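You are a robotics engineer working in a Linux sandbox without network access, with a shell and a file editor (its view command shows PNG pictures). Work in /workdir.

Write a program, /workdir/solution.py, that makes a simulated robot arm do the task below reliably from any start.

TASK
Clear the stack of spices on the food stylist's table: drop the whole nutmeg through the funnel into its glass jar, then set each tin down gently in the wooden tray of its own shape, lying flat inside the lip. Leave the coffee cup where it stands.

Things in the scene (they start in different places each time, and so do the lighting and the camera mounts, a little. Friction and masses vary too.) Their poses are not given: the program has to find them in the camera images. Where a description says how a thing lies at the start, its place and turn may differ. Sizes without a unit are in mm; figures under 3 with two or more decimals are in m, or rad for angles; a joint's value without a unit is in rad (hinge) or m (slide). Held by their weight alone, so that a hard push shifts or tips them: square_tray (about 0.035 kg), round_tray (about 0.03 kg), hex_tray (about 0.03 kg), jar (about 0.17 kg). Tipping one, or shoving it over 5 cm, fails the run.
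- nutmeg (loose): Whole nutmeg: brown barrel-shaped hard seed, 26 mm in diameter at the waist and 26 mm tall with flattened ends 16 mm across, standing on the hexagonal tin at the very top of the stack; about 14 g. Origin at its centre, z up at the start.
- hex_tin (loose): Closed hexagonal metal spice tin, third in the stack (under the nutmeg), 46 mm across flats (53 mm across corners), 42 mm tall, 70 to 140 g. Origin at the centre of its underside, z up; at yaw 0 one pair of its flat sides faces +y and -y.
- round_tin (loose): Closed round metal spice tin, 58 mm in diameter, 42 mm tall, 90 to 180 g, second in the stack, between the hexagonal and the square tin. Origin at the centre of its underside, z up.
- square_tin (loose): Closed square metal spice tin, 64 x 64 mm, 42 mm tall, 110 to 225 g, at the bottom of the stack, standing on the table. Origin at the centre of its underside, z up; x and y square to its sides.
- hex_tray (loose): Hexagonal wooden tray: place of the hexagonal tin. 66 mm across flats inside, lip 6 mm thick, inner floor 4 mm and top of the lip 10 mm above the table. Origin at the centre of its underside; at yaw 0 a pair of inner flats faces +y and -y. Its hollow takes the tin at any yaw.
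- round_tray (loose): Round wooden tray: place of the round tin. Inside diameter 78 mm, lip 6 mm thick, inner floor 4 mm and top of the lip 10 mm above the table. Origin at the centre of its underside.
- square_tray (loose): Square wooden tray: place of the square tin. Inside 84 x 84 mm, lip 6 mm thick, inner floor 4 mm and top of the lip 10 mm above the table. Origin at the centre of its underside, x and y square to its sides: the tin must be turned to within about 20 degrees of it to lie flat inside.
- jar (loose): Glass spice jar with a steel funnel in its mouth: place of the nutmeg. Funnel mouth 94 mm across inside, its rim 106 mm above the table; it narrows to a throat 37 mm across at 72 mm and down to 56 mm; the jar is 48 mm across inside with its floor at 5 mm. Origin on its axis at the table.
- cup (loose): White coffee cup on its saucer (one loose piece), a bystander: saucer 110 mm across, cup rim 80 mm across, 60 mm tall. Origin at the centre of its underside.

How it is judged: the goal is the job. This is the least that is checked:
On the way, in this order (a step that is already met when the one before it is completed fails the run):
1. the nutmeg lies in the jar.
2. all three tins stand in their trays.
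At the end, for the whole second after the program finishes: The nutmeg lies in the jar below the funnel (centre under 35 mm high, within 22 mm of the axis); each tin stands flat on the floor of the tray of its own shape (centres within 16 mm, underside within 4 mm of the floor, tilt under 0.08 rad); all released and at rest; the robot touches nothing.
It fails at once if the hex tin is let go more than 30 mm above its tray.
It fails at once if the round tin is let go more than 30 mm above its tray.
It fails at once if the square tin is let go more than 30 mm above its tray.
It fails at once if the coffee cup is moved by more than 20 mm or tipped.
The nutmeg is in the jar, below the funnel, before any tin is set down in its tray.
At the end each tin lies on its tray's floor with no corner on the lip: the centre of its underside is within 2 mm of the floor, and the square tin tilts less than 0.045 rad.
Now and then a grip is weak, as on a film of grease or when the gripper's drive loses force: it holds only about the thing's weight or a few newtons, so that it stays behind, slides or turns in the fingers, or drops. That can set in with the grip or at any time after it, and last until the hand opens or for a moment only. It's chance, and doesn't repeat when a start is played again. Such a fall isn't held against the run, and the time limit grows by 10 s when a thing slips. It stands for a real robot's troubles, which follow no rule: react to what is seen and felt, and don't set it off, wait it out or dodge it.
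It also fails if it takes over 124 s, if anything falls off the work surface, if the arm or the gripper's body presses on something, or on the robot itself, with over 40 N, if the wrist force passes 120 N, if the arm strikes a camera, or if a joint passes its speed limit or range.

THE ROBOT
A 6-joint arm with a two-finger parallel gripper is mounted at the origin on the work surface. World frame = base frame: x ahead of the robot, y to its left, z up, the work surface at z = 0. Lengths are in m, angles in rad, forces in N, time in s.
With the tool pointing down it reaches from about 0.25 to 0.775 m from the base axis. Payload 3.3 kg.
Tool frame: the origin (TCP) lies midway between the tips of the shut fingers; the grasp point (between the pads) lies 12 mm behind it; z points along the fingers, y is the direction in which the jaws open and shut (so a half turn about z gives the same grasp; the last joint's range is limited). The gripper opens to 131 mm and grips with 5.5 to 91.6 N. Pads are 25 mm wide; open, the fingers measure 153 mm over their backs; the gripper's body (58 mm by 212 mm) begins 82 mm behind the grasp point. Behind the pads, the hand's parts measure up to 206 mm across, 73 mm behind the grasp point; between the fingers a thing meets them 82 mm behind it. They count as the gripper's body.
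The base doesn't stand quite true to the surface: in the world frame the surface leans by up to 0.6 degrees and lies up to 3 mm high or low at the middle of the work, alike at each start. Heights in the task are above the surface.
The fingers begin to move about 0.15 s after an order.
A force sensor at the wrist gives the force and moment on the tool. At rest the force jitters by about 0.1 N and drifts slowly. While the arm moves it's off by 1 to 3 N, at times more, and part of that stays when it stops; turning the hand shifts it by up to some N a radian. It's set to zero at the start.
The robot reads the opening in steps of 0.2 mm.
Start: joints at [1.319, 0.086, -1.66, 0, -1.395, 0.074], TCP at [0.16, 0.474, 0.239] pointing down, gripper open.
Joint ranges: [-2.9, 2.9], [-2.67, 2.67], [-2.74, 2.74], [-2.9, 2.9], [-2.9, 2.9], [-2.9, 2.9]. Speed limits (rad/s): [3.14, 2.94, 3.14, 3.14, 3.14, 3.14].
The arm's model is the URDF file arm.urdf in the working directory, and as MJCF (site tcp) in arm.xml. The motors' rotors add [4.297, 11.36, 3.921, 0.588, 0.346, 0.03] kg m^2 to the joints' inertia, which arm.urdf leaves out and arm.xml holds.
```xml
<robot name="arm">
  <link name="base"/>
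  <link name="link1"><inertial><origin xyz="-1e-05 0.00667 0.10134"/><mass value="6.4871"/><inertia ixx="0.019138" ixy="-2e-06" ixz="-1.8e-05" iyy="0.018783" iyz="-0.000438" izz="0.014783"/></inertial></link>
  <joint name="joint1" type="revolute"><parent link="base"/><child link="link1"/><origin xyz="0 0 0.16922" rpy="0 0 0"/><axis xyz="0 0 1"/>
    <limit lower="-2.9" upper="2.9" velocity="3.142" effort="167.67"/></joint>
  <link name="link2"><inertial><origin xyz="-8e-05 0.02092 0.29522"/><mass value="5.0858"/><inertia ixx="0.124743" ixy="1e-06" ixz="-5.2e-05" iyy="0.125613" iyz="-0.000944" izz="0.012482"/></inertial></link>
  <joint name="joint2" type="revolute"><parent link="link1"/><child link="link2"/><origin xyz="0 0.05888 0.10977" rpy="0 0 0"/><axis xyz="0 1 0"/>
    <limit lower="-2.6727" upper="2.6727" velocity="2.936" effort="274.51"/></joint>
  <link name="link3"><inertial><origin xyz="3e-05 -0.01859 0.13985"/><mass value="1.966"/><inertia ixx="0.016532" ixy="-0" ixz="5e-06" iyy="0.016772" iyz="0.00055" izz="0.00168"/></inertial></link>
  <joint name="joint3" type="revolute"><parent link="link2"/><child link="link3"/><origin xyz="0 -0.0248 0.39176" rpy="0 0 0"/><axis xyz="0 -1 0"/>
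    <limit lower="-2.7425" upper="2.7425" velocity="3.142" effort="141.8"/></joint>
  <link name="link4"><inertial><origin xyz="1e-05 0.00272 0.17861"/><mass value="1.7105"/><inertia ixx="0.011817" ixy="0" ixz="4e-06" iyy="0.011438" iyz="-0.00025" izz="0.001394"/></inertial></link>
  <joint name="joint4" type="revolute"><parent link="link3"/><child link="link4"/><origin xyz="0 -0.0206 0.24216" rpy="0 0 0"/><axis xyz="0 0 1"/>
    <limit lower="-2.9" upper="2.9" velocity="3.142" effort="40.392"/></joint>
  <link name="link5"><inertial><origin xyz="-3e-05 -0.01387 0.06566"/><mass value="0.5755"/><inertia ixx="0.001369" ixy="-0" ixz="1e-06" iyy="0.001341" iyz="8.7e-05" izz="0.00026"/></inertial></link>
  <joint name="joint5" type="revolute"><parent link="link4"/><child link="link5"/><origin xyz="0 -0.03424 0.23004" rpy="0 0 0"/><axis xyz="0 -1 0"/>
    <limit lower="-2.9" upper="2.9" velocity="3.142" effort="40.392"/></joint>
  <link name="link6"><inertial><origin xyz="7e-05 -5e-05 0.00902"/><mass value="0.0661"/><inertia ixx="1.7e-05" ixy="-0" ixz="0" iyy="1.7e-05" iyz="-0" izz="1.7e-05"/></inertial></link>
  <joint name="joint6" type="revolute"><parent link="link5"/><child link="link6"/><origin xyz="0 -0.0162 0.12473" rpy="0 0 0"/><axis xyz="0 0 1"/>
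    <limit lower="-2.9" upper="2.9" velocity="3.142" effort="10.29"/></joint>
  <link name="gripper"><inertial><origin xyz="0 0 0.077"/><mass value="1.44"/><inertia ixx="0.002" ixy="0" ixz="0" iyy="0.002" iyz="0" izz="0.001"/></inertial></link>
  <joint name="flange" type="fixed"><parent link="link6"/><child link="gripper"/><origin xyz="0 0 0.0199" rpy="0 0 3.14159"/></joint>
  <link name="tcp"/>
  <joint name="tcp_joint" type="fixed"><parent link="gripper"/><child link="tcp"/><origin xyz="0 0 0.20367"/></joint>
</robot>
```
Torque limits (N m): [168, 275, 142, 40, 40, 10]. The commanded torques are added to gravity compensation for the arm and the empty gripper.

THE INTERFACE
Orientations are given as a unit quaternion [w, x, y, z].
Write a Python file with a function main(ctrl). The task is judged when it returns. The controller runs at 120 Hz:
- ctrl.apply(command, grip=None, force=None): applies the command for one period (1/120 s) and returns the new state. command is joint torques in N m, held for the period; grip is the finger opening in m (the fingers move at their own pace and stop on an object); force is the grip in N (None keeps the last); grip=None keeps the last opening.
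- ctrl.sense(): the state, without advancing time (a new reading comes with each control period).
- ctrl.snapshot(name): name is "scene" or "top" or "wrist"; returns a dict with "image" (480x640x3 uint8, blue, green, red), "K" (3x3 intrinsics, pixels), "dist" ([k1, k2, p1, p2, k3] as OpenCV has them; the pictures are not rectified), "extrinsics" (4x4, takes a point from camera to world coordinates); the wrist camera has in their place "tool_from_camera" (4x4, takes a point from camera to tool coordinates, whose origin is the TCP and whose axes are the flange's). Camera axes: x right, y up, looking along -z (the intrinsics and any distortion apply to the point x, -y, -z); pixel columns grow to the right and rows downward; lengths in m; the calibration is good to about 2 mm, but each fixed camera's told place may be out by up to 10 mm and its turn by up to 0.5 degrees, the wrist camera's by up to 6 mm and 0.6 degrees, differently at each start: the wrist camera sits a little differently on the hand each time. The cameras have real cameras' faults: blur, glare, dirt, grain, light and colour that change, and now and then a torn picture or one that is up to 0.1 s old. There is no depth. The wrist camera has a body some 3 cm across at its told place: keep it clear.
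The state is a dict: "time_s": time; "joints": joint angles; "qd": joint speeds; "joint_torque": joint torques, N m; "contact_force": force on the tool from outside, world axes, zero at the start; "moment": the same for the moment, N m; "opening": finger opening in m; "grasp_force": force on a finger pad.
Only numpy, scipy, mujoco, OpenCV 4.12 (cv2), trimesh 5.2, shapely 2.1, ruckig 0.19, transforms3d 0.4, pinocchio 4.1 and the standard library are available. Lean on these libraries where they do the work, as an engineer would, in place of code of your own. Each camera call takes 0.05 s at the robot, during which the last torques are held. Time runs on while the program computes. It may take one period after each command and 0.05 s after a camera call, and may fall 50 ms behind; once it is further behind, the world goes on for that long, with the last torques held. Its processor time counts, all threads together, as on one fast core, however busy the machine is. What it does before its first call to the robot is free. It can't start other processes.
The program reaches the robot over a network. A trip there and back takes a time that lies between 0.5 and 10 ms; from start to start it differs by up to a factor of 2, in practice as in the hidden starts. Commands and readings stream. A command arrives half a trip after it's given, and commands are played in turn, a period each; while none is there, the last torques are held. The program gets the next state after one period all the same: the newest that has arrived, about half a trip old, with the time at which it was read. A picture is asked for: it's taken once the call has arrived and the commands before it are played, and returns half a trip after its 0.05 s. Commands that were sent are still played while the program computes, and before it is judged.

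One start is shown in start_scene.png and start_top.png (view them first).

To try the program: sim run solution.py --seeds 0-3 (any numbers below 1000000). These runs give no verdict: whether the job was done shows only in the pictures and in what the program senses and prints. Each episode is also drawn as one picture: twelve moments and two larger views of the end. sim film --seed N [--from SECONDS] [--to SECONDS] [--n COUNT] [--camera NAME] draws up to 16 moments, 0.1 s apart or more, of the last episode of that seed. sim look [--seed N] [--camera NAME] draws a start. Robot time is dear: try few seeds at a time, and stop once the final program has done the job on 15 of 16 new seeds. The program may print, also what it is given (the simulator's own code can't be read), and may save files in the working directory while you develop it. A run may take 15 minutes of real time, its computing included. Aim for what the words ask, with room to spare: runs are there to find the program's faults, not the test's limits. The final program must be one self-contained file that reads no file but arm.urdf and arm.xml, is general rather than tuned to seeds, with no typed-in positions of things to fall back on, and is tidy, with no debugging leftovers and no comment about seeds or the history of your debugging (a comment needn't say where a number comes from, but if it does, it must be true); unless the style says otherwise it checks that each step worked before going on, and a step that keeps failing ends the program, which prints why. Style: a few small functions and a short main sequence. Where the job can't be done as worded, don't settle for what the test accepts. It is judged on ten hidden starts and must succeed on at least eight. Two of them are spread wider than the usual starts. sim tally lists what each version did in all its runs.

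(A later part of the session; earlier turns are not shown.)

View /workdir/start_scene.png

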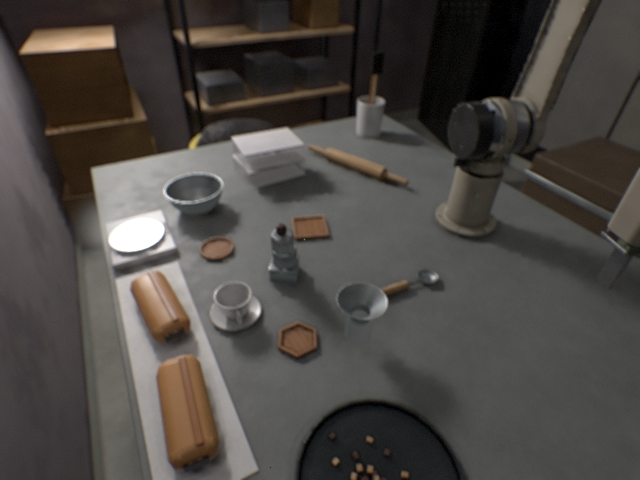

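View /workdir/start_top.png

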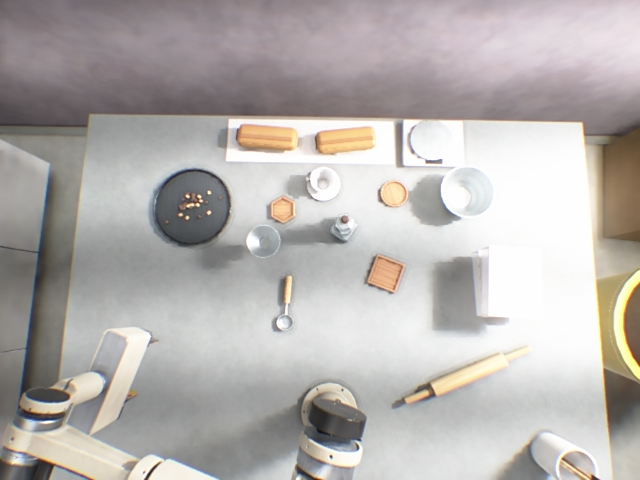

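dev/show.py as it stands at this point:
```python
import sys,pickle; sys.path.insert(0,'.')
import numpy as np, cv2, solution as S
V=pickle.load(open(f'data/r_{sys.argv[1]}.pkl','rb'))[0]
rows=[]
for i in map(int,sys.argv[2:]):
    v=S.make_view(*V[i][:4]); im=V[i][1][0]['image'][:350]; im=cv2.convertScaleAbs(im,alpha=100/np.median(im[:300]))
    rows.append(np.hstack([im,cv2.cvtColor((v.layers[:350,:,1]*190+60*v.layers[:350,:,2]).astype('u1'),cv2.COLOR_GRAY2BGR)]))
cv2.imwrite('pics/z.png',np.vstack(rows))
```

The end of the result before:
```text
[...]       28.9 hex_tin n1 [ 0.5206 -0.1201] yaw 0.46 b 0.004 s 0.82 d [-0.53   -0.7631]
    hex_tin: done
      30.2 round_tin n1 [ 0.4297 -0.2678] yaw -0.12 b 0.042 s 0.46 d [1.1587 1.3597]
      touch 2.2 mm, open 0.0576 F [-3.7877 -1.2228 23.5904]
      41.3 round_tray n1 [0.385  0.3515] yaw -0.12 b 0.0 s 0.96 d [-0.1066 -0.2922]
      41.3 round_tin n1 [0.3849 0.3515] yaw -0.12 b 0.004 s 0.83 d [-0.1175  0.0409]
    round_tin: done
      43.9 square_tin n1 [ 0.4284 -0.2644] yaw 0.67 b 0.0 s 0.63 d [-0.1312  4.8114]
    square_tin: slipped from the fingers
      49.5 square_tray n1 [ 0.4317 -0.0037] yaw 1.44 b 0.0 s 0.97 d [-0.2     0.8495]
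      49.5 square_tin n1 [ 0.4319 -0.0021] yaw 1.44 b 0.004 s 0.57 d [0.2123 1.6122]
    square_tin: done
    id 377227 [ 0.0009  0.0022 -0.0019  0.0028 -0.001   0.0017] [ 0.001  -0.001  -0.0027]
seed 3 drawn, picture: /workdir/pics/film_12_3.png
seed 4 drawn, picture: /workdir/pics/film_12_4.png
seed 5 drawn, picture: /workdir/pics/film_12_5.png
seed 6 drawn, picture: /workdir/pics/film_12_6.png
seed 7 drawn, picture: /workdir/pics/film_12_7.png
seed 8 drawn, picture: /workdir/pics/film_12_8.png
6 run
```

```bash
cd /workdir; python3 dev/show.py 355252 0 2 3 4; cp pics/z.png pics/z2.png; python3 dev/show.py 370864 10 11; python3 - <<'E'
import pickle,numpy as np
np.set_printoptions(precision=4,suppress=True,linewidth=170)
for f,t0,t1,st in (('370864',34.8,39,8),('377227',45.5,49,8),('345181',26,28,3)):
    L=pickle.load(open(f'data/r_{f}.pkl','rb'))[1]; print(f)
    for r in L[(L[:,0]>t0)&(L[:,0]<t1)][::st]: print(r[[0,1,2,3,14,15,16,17]])
E
```

View /workdir/pics/z2.png

View /workdir/pics/film_12_3.png

View /workdir/pics/film_12_8.png

```text
370864
[34.8083  0.6223 -0.282   0.19    0.5089  0.1018  0.      0.082 ]
[34.875   0.6349 -0.2757  0.19    0.2588  0.0881  0.      0.082 ]
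[34.9417  0.6417 -0.2722  0.19    0.491   0.0835  0.      0.082 ]
[35.0083  0.6433 -0.2714  0.19   -0.3398  0.0823  0.      0.082 ]
[35.075   0.6433 -0.2714  0.1898  0.0418  0.0822  0.      0.082 ]
[35.1417  0.6433 -0.2714  0.1879  1.678   0.082   0.      0.082 ]
[35.2083  0.6433 -0.2714  0.1833  0.463   0.082   0.      0.082 ]
[35.275   0.6433 -0.2714  0.1753  0.256   0.082   0.      0.082 ]
[35.3417  0.6433 -0.2714  0.1642  0.7069  0.082   0.      0.082 ]
[35.4083  0.6433 -0.2714  0.1504  0.9788  0.082   0.      0.082 ]
[35.475   0.6433 -0.2714  0.1347  0.8038  0.082   0.      0.082 ]
[35.5417  0.6433 -0.2714  0.1183  0.5459  0.082   0.      0.082 ]
[35.6083  0.6433 -0.2714  0.1022 -0.4606  0.082   0.      0.082 ]
[35.675   0.6433 -0.2714  0.0875  0.0648  0.082   0.      0.082 ]
[35.7417  0.6433 -0.2714  0.0753 -1.4298  0.082   0.      0.082 ]
[35.8083  0.6433 -0.2714  0.0661 -0.6269  0.082   0.      0.082 ]
[35.875   0.6433 -0.2714  0.0603 -1.1279  0.082   0.      0.082 ]
[35.9417  0.6433 -0.2714  0.0575 -0.1761  0.082   0.      0.082 ]
[36.0083  0.6433 -0.2714  0.0568 -0.1332  0.082   0.      0.082 ]
[36.075   0.6433 -0.2714  0.0568  0.0646  0.082   0.      0.    ]
[36.1417  0.6433 -0.2714  0.0568 -0.1515  0.082   0.      0.    ]
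[36.2083  0.6433 -0.2714  0.0568  0.0045  0.0804  0.      0.    ]
[36.275   0.6433 -0.2714  0.0568 -0.0184  0.0692  0.      0.    ]
[36.3417  0.6433 -0.2714  0.0568  0.0797  0.0576 30.0183  0.    ]
[36.4083  0.6433 -0.2714  0.0568  0.1948  0.0576 29.9989  0.    ]
[36.475   0.6433 -0.2714  0.0568  0.2317  0.0576 29.9992  0.    ]
[36.5417  0.6433 -0.2714  0.0576  0.198   0.0577  9.4529  0.    ]
[36.6083  0.6433 -0.2714  0.062  -2.4528  0.0579  4.105   0.    ]
[36.675   0.6433 -0.2714  0.0709 -1.5586  0.0579  3.9102  0.    ]
[36.7417  0.6433 -0.2714  0.0832 -1.6148  0.0577  3.881   0.    ]
[36.8083  0.6433 -0.2714  0.0962  0.6406  0.0354  0.      0.    ]
[36.875   0.6433 -0.2714  0.1075  1.8446  0.0098  0.      0.    ]
[36.9417  0.6433 -0.2714  0.1158  1.0432  0.0025  0.      0.    ]
[37.0083  0.6433 -0.2714  0.1204  1.5196  0.0007  0.      0.    ]
[37.075   0.6433 -0.2714  0.1216  0.5902  0.0005  0.      0.    ]
[37.1417  0.6433 -0.2714  0.1216 -0.6721  0.0005  0.      0.    ]
[37.2083  0.6433 -0.2714  0.1219 -2.0899  0.0005  0.      0.    ]
[37.275   0.6433 -0.2714  0.1265 -2.1769  0.0005  0.      0.    ]
[37.3417  0.6433 -0.2714  0.1377 -0.5928  0.0005  0.      0.    ]
[37.4083  0.6433 -0.2714  0.1537  0.0859  0.0005  0.      0.    ]
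[37.475   0.6433 -0.2714  0.1702  1.3993  0.0005  0.      0.    ]
[37.5417  0.6433 -0.2714  0.1829  2.9136  0.0005  0.      0.    ]
[37.6083  0.6433 -0.2714  0.1891  1.7305  0.0005  0.      0.    ]
[37.675   0.6433 -0.2714  0.19   -0.2794  0.0005  0.      0.131 ]
[37.7417  0.6425 -0.2719  0.19   -0.3881  0.0005  0.      0.131 ]
[37.8083  0.6388 -0.2744  0.19    0.8688  0.0005  0.      0.131 ]
[37.875   0.6304 -0.28    0.19   -0.2886  0.0056  0.      0.131 ]
[37.9417  0.6162 -0.2891  0.19   -0.3698  0.0185  0.      0.131 ]
[38.0083  0.5959 -0.3011  0.19    0.4726  0.0335  0.      0.131 ]
[38.075   0.5696 -0.3151  0.19   -0.1199  0.0489  0.      0.131 ]
[38.1417  0.5383 -0.3297  0.19   -1.8673  0.0645  0.      0.131 ]
[38.2083  0.503  -0.3435  0.19    0.1196  0.08    0.      0.131 ]
[38.275   0.4655 -0.3553  0.19    1.9517  0.0956  0.      0.131 ]
[38.3417  0.4279 -0.3642  0.19   -0.8535  0.1112  0.      0.131 ]
[38.4083  0.3923 -0.37    0.19    0.5226  0.125   0.      0.131 ]
[38.475   0.3607 -0.3729  0.19    0.0919  0.1296  0.      0.131 ]
[38.5417  0.3348 -0.3738  0.19    0.9947  0.1307  0.      0.131 ]
[38.6083  0.3154 -0.3735  0.19    0.3092  0.1309  0.      0.131 ]
[38.675   0.3028 -0.3728  0.19   -0.0401  0.131   0.      0.131 ]
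[38.7417  0.2964 -0.3723  0.19   -0.6088  0.131   0.      0.131 ]
[38.8083  0.2944 -0.3722  0.19   -0.1046  0.131   0.      0.131 ]
[38.875   0.2944 -0.3722  0.19   -0.0073  0.131   0.      0.131 ]
[38.9417  0.2944 -0.3722  0.19   -0.1548  0.131   0.      0.131 ]
377227
[45.5083  0.4284 -0.2644  0.0836  0.1872  0.0881  0.      0.088 ]
[45.575   0.4284 -0.2644  0.0681 -0.624   0.0881  0.      0.088 ]
[45.6417  0.4284 -0.2644  0.054  -0.5147  0.0881  0.      0.088 ]
[45.7083  0.4284 -0.2644  0.0418 -1.0104  0.0881  0.      0.088 ]
[45.775   0.4284 -0.2644  0.0318 -0.4271  0.0881  0.      0.088 ]
[45.8417  0.4284 -0.2644  0.0244 -0.5136  0.0881  0.      0.088 ]
[45.9083  0.4284 -0.2644  0.0195 -0.2511  0.0881  0.      0.088 ]
[45.975   0.4284 -0.2644  0.0168 -0.1418  0.0881  0.      0.088 ]
[46.0417  0.4284 -0.2644  0.0159 -0.1164  0.0881  0.      0.088 ]
[46.1083  0.4284 -0.2644  0.0158 -0.2253  0.0881  0.      0.    ]
[46.175   0.4284 -0.2644  0.0158  0.1924  0.0881  0.      0.    ]
[46.2417  0.4284 -0.2644  0.0158  0.1418  0.0881  0.      0.    ]
[46.3083  0.4284 -0.2644  0.0158  0.0676  0.0815  0.      0.    ]
[46.375   0.4284 -0.2644  0.0158  0.0527  0.0682  0.      0.    ]
[46.4417  0.4284 -0.2644  0.0158  0.3215  0.064  29.9006  0.    ]
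[46.5083  0.4284 -0.2644  0.0158  0.3714  0.064  29.9003  0.    ]
[46.575   0.4284 -0.2644  0.0158  1.7308  0.064  16.8616  0.    ]
[46.6417  0.4284 -0.2644  0.0166 -0.3427  0.064   6.2853  0.    ]
[46.7083  0.4284 -0.2644  0.0193 -1.7296  0.064   5.9218  0.    ]
[46.775   0.4284 -0.2644  0.0245 -1.7797  0.064   5.9013  0.    ]
[46.8417  0.4284 -0.2644  0.0323 -2.1194  0.064   5.9001  0.    ]
[46.9083  0.4284 -0.2644  0.0424 -1.6164  0.064   5.8959  0.    ]
[46.975   0.4284 -0.2644  0.0543 -0.6643  0.0417  0.      0.    ]
[47.0417  0.4284 -0.2644  0.0672  0.3852  0.0131  0.      0.    ]
[47.1083  0.4284 -0.2644  0.0788  2.263   0.0033  0.      0.    ]
[47.175   0.4284 -0.2644  0.086   2.2379  0.0008  0.      0.    ]
[47.2417  0.4284 -0.2644  0.0886  1.642   0.0005  0.      0.    ]
[47.3083  0.4284 -0.2644  0.0886  0.3761  0.0005  0.      0.    ]
[47.375   0.4284 -0.2644  0.0886 -0.4382  0.0005  0.      0.    ]
[47.4417  0.4284 -0.2644  0.0913 -2.1959  0.0005  0.      0.    ]
[47.5083  0.4284 -0.2644  0.1002 -1.4985  0.0005  0.      0.    ]
[47.575   0.4284 -0.2644  0.1156 -3.0343  0.0005  0.      0.    ]
[47.6417  0.4284 -0.2644  0.1354 -1.4938  0.0005  0.      0.    ]
[47.7083  0.4284 -0.2644  0.1559  0.5264  0.0005  0.      0.    ]
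[47.775   0.4284 -0.2644  0.1733  1.9592  0.0005  0.      0.    ]
[47.8417  0.4284 -0.2644  0.1847  2.1496  0.0005  0.      0.    ]
[47.9083  0.4284 -0.2644  0.1895  2.1428  0.0005  0.      0.    ]
[47.975   0.4284 -0.2644  0.19   -0.6289  0.0005  0.      0.131 ]
[48.0417  0.4287 -0.2631  0.19   -0.6005  0.0005  0.      0.131 ]
[48.1083  0.4299 -0.2577  0.19    0.0658  0.0005  0.      0.131 ]
[48.175   0.4323 -0.2462  0.19    0.6552  0.0069  0.      0.131 ]
[48.2417  0.4356 -0.2278  0.19    0.7853  0.0203  0.      0.131 ]
[48.3083  0.4389 -0.2025  0.19    0.2553  0.0353  0.      0.131 ]
[48.375   0.4409 -0.1713  0.19    0.9446  0.0508  0.      0.131 ]
[48.4417  0.4407 -0.1359  0.19    1.1414  0.0664  0.      0.131 ]
[48.5083  0.4373 -0.0984  0.19    2.7541  0.082   0.      0.131 ]
[48.575   0.4306 -0.0614  0.19    1.3731  0.0976  0.      0.131 ]
[48.6417  0.4213 -0.0273  0.19   -0.7223  0.1132  0.      0.131 ]
[48.7083  0.4105  0.0021  0.19   -0.4857  0.126   0.      0.131 ]
[48.775   0.4001  0.0253  0.19    0.8273  0.1297  0.      0.131 ]
[48.8417  0.3914  0.0419  0.19   -0.2292  0.1307  0.      0.131 ]
[48.9083  0.3855  0.0521  0.19    0.2393  0.1309  0.      0.131 ]
[48.975   0.3827  0.0568  0.19    0.1436  0.131   0.      0.131 ]
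345181
[26.0083  0.4968  0.0771  0.026  -0.29    0.0461 29.8689  0.    ]
[26.0333  0.4968  0.0771  0.0255 -0.3927  0.0461 29.8691  0.    ]
[26.0583  0.4968  0.0771  0.0251 -0.7622  0.0461 29.8692  0.    ]
[26.0833  0.4968  0.0771  0.0246 -0.6576  0.0461 29.8692  0.    ]
[26.1083  0.4968  0.0771  0.0242 -0.1055  0.0461 29.8687  0.    ]
[26.1333  0.4968  0.0771  0.0237 -0.5351  0.0461 29.8688  0.    ]
[26.1583  0.4968  0.0771  0.0233 -0.5152  0.0461 29.8684  0.    ]
[26.1833  0.4968  0.0771  0.0228 -0.5447  0.0461 29.8685  0.    ]
[26.2083  0.4968  0.0771  0.0224 -0.846   0.0461 29.8693  0.    ]
[26.2333  0.4968  0.0771  0.0219 -0.6731  0.0461 29.8687  0.    ]
[26.2583  0.4968  0.0771  0.0215 -0.8001  0.0461 29.8692  0.    ]
[26.2833  0.4968  0.0771  0.021  -1.0188  0.0461 29.8697  0.    ]
[26.3083  0.4968  0.0771  0.0206 -0.9413  0.0461 29.8692  0.    ]
[26.3333  0.4968  0.0771  0.0201 -1.2458  0.0461 29.8687  0.    ]
[26.3583  0.4968  0.0771  0.0197 18.9234  0.0461 29.8681  0.    ]
[26.3833  0.4968  0.0771  0.0195 24.4561  0.0461 29.8664  0.    ]
[26.4083  0.4968  0.0771  0.0194 25.4341  0.0461 29.8655  0.    ]
[26.4333  0.4968  0.0771  0.0194 25.6395  0.0461 29.8655  0.062 ]
[26.4583  0.4968  0.0771  0.0194 25.6165  0.0461 29.8651  0.062 ]
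[26.4833  0.4968  0.0771  0.0194 25.6795  0.0461 29.8655  0.062 ]
[26.5083  0.4968  0.0771  0.0194 25.6864  0.0461 29.8655  0.062 ]
[26.5333  0.4968  0.0771  0.0194 25.5982  0.0461 29.8654  0.062 ]
[26.5583  0.4968  0.0771  0.0194 25.6767  0.0461 29.8655  0.062 ]
[26.5833  0.4968  0.0771  0.0194  0.1566  0.0469  0.      0.062 ]
[26.6083  0.4968  0.0771  0.0194  1.0348  0.0499  0.      0.062 ]
[26.6333  0.4968  0.0771  0.0194 -1.325   0.054   0.      0.062 ]
[26.6583  0.4968  0.0771  0.0194  0.4309  0.0572  0.      0.062 ]
[26.6833  0.4968  0.0771  0.0194 -0.2497  0.0592  0.      0.062 ]
[26.7083  0.4968  0.0771  0.0194  0.1553  0.0604  0.      0.062 ]
[26.7333  0.4968  0.0771  0.0194  0.1019  0.061   0.      0.062 ]
[26.7583  0.4968  0.0771  0.0194 -0.214   0.0615  0.      0.062 ]
[26.7833  0.4968  0.0771  0.0194 -0.1784  0.0617  0.      0.062 ]
[26.8083  0.4968  0.0771  0.0194 -0.1009  0.0618  0.      0.062 ]
[26.8333  0.4968  0.0771  0.0194 -0.0689  0.0618  0.      0.062 ]
[26.8583  0.4968  0.0771  0.0194 -0.0027  0.062   0.      0.062 ]
[26.8833  0.4968  0.0771  0.0194  0.1815  0.062   0.      0.062 ]
[26.9083  0.4968  0.0771  0.0194 -0.0396  0.062   0.      0.062 ]
[26.9333  0.4968  0.0771  0.0194  0.0981  0.062   0.      0.062 ]
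[26.9583  0.4968  0.0771  0.0194 -0.0172  0.062   0.      0.062 ]
[26.9833  0.4968  0.0771  0.0195  0.0256  0.062   0.      0.062 ]
[27.0083  0.4968  0.0771  0.0198 -0.0578  0.062   0.      0.062 ]
[27.0333  0.4968  0.0771  0.0206 -1.4286  0.062   0.      0.062 ]
[27.0583  0.4968  0.0771  0.0221 -1.7633  0.062   0.      0.062 ]
[27.0833  0.4968  0.0771  0.0244 -2.9521  0.062   0.      0.062 ]
[27.1083  0.4968  0.0771  0.0275 -2.9785  0.062   0.      0.062 ]
[27.1333  0.4968  0.0771  0.0316 -3.2832  0.062   0.      0.062 ]
[27.1583  0.4968  0.0771  0.0366 -2.7117  0.062   0.      0.062 ]
[27.1833  0.4968  0.0771  0.0426 -3.1474  0.062   0.      0.062 ]
[27.2083  0.4968  0.0771  0.0494 -1.9173  0.062   0.      0.062 ]
[27.2333  0.4968  0.0771  0.057  -1.7585  0.062   0.      0.062 ]
[27.2583  0.4968  0.0771  0.0653 -0.7054  0.062   0.      0.062 ]
[27.2833  0.4968  0.0771  0.0742 -1.5825  0.062   0.      0.062 ]
[27.3083  0.4968  0.0771  0.0835 -1.9779  0.062   0.      0.062 ]
[27.3333  0.4968  0.0771  0.0932 -1.7277  0.062   0.      0.062 ]
[27.3583  0.4968  0.0771  0.1031 -0.7868  0.062   0.      0.062 ]
[27.3833  0.4968  0.0771  0.1129 -0.6197  0.062   0.      0.062 ]
[27.4083  0.4968  0.0771  0.1227 -1.0912  0.062   0.      0.062 ]
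[27.4333  0.4968  0.0771  0.1322 -0.6628  0.062   0.      0.062 ]
[27.4583  0.4968  0.0771  0.1412  0.1301  0.062   0.      0.062 ]
[27.4833  0.4968  0.0771  0.1498  0.5811  0.062   0.      0.062 ]
[27.5083  0.4968  0.0771  0.1576  1.8445  0.062   0.      0.062 ]
[27.5333  0.4968  0.0771  0.1647  2.5245  0.062   0.      0.062 ]
[27.5583  0.4968  0.0771  0.1709  2.662   0.062   0.      0.062 ]
[27.5833  0.4968  0.0771  0.1763  2.5932  0.062   0.      0.062 ]
[27.6083  0.4968  0.0771  0.1807  2.7881  0.062   0.      0.062 ]
[27.6333  0.4968  0.0771  0.1841  2.0179  0.062   0.      0.062 ]
[27.6583  0.4968  0.0771  0.1867  2.4982  0.062   0.      0.062 ]
[27.6833  0.4968  0.0771  0.1884  2.2189  0.062   0.      0.062 ]
[27.7083  0.4968  0.0771  0.1894  1.2035  0.062   0.      0.062 ]
[27.7333  0.4968  0.0771  0.1899  1.243   0.062   0.      0.062 ]
[27.7583  0.4968  0.0771  0.19    0.6084  0.062   0.      0.062 ]
[27.7833  0.4968  0.0771  0.19   -0.5107  0.062   0.      0.131 ]
[27.8083  0.4967  0.0774  0.19   -0.08    0.062   0.      0.131 ]
[27.8333  0.4964  0.0782  0.19   -0.3402  0.062   0.      0.131 ]
[27.8583  0.4959  0.0799  0.19   -0.0648  0.062   0.      0.131 ]
[27.8833  0.4951  0.0824  0.19    1.2377  0.062   0.      0.131 ]
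[27.9083  0.4939  0.0859  0.19    1.3416  0.062   0.      0.131 ]
[27.9333  0.4924  0.0902  0.19    1.3682  0.0623  0.      0.131 ]
[27.9583  0.4905  0.0953  0.19    0.4477  0.0646  0.      0.131 ]
[27.9833  0.4884  0.101   0.19    0.1423  0.0684  0.      0.131 ]
```

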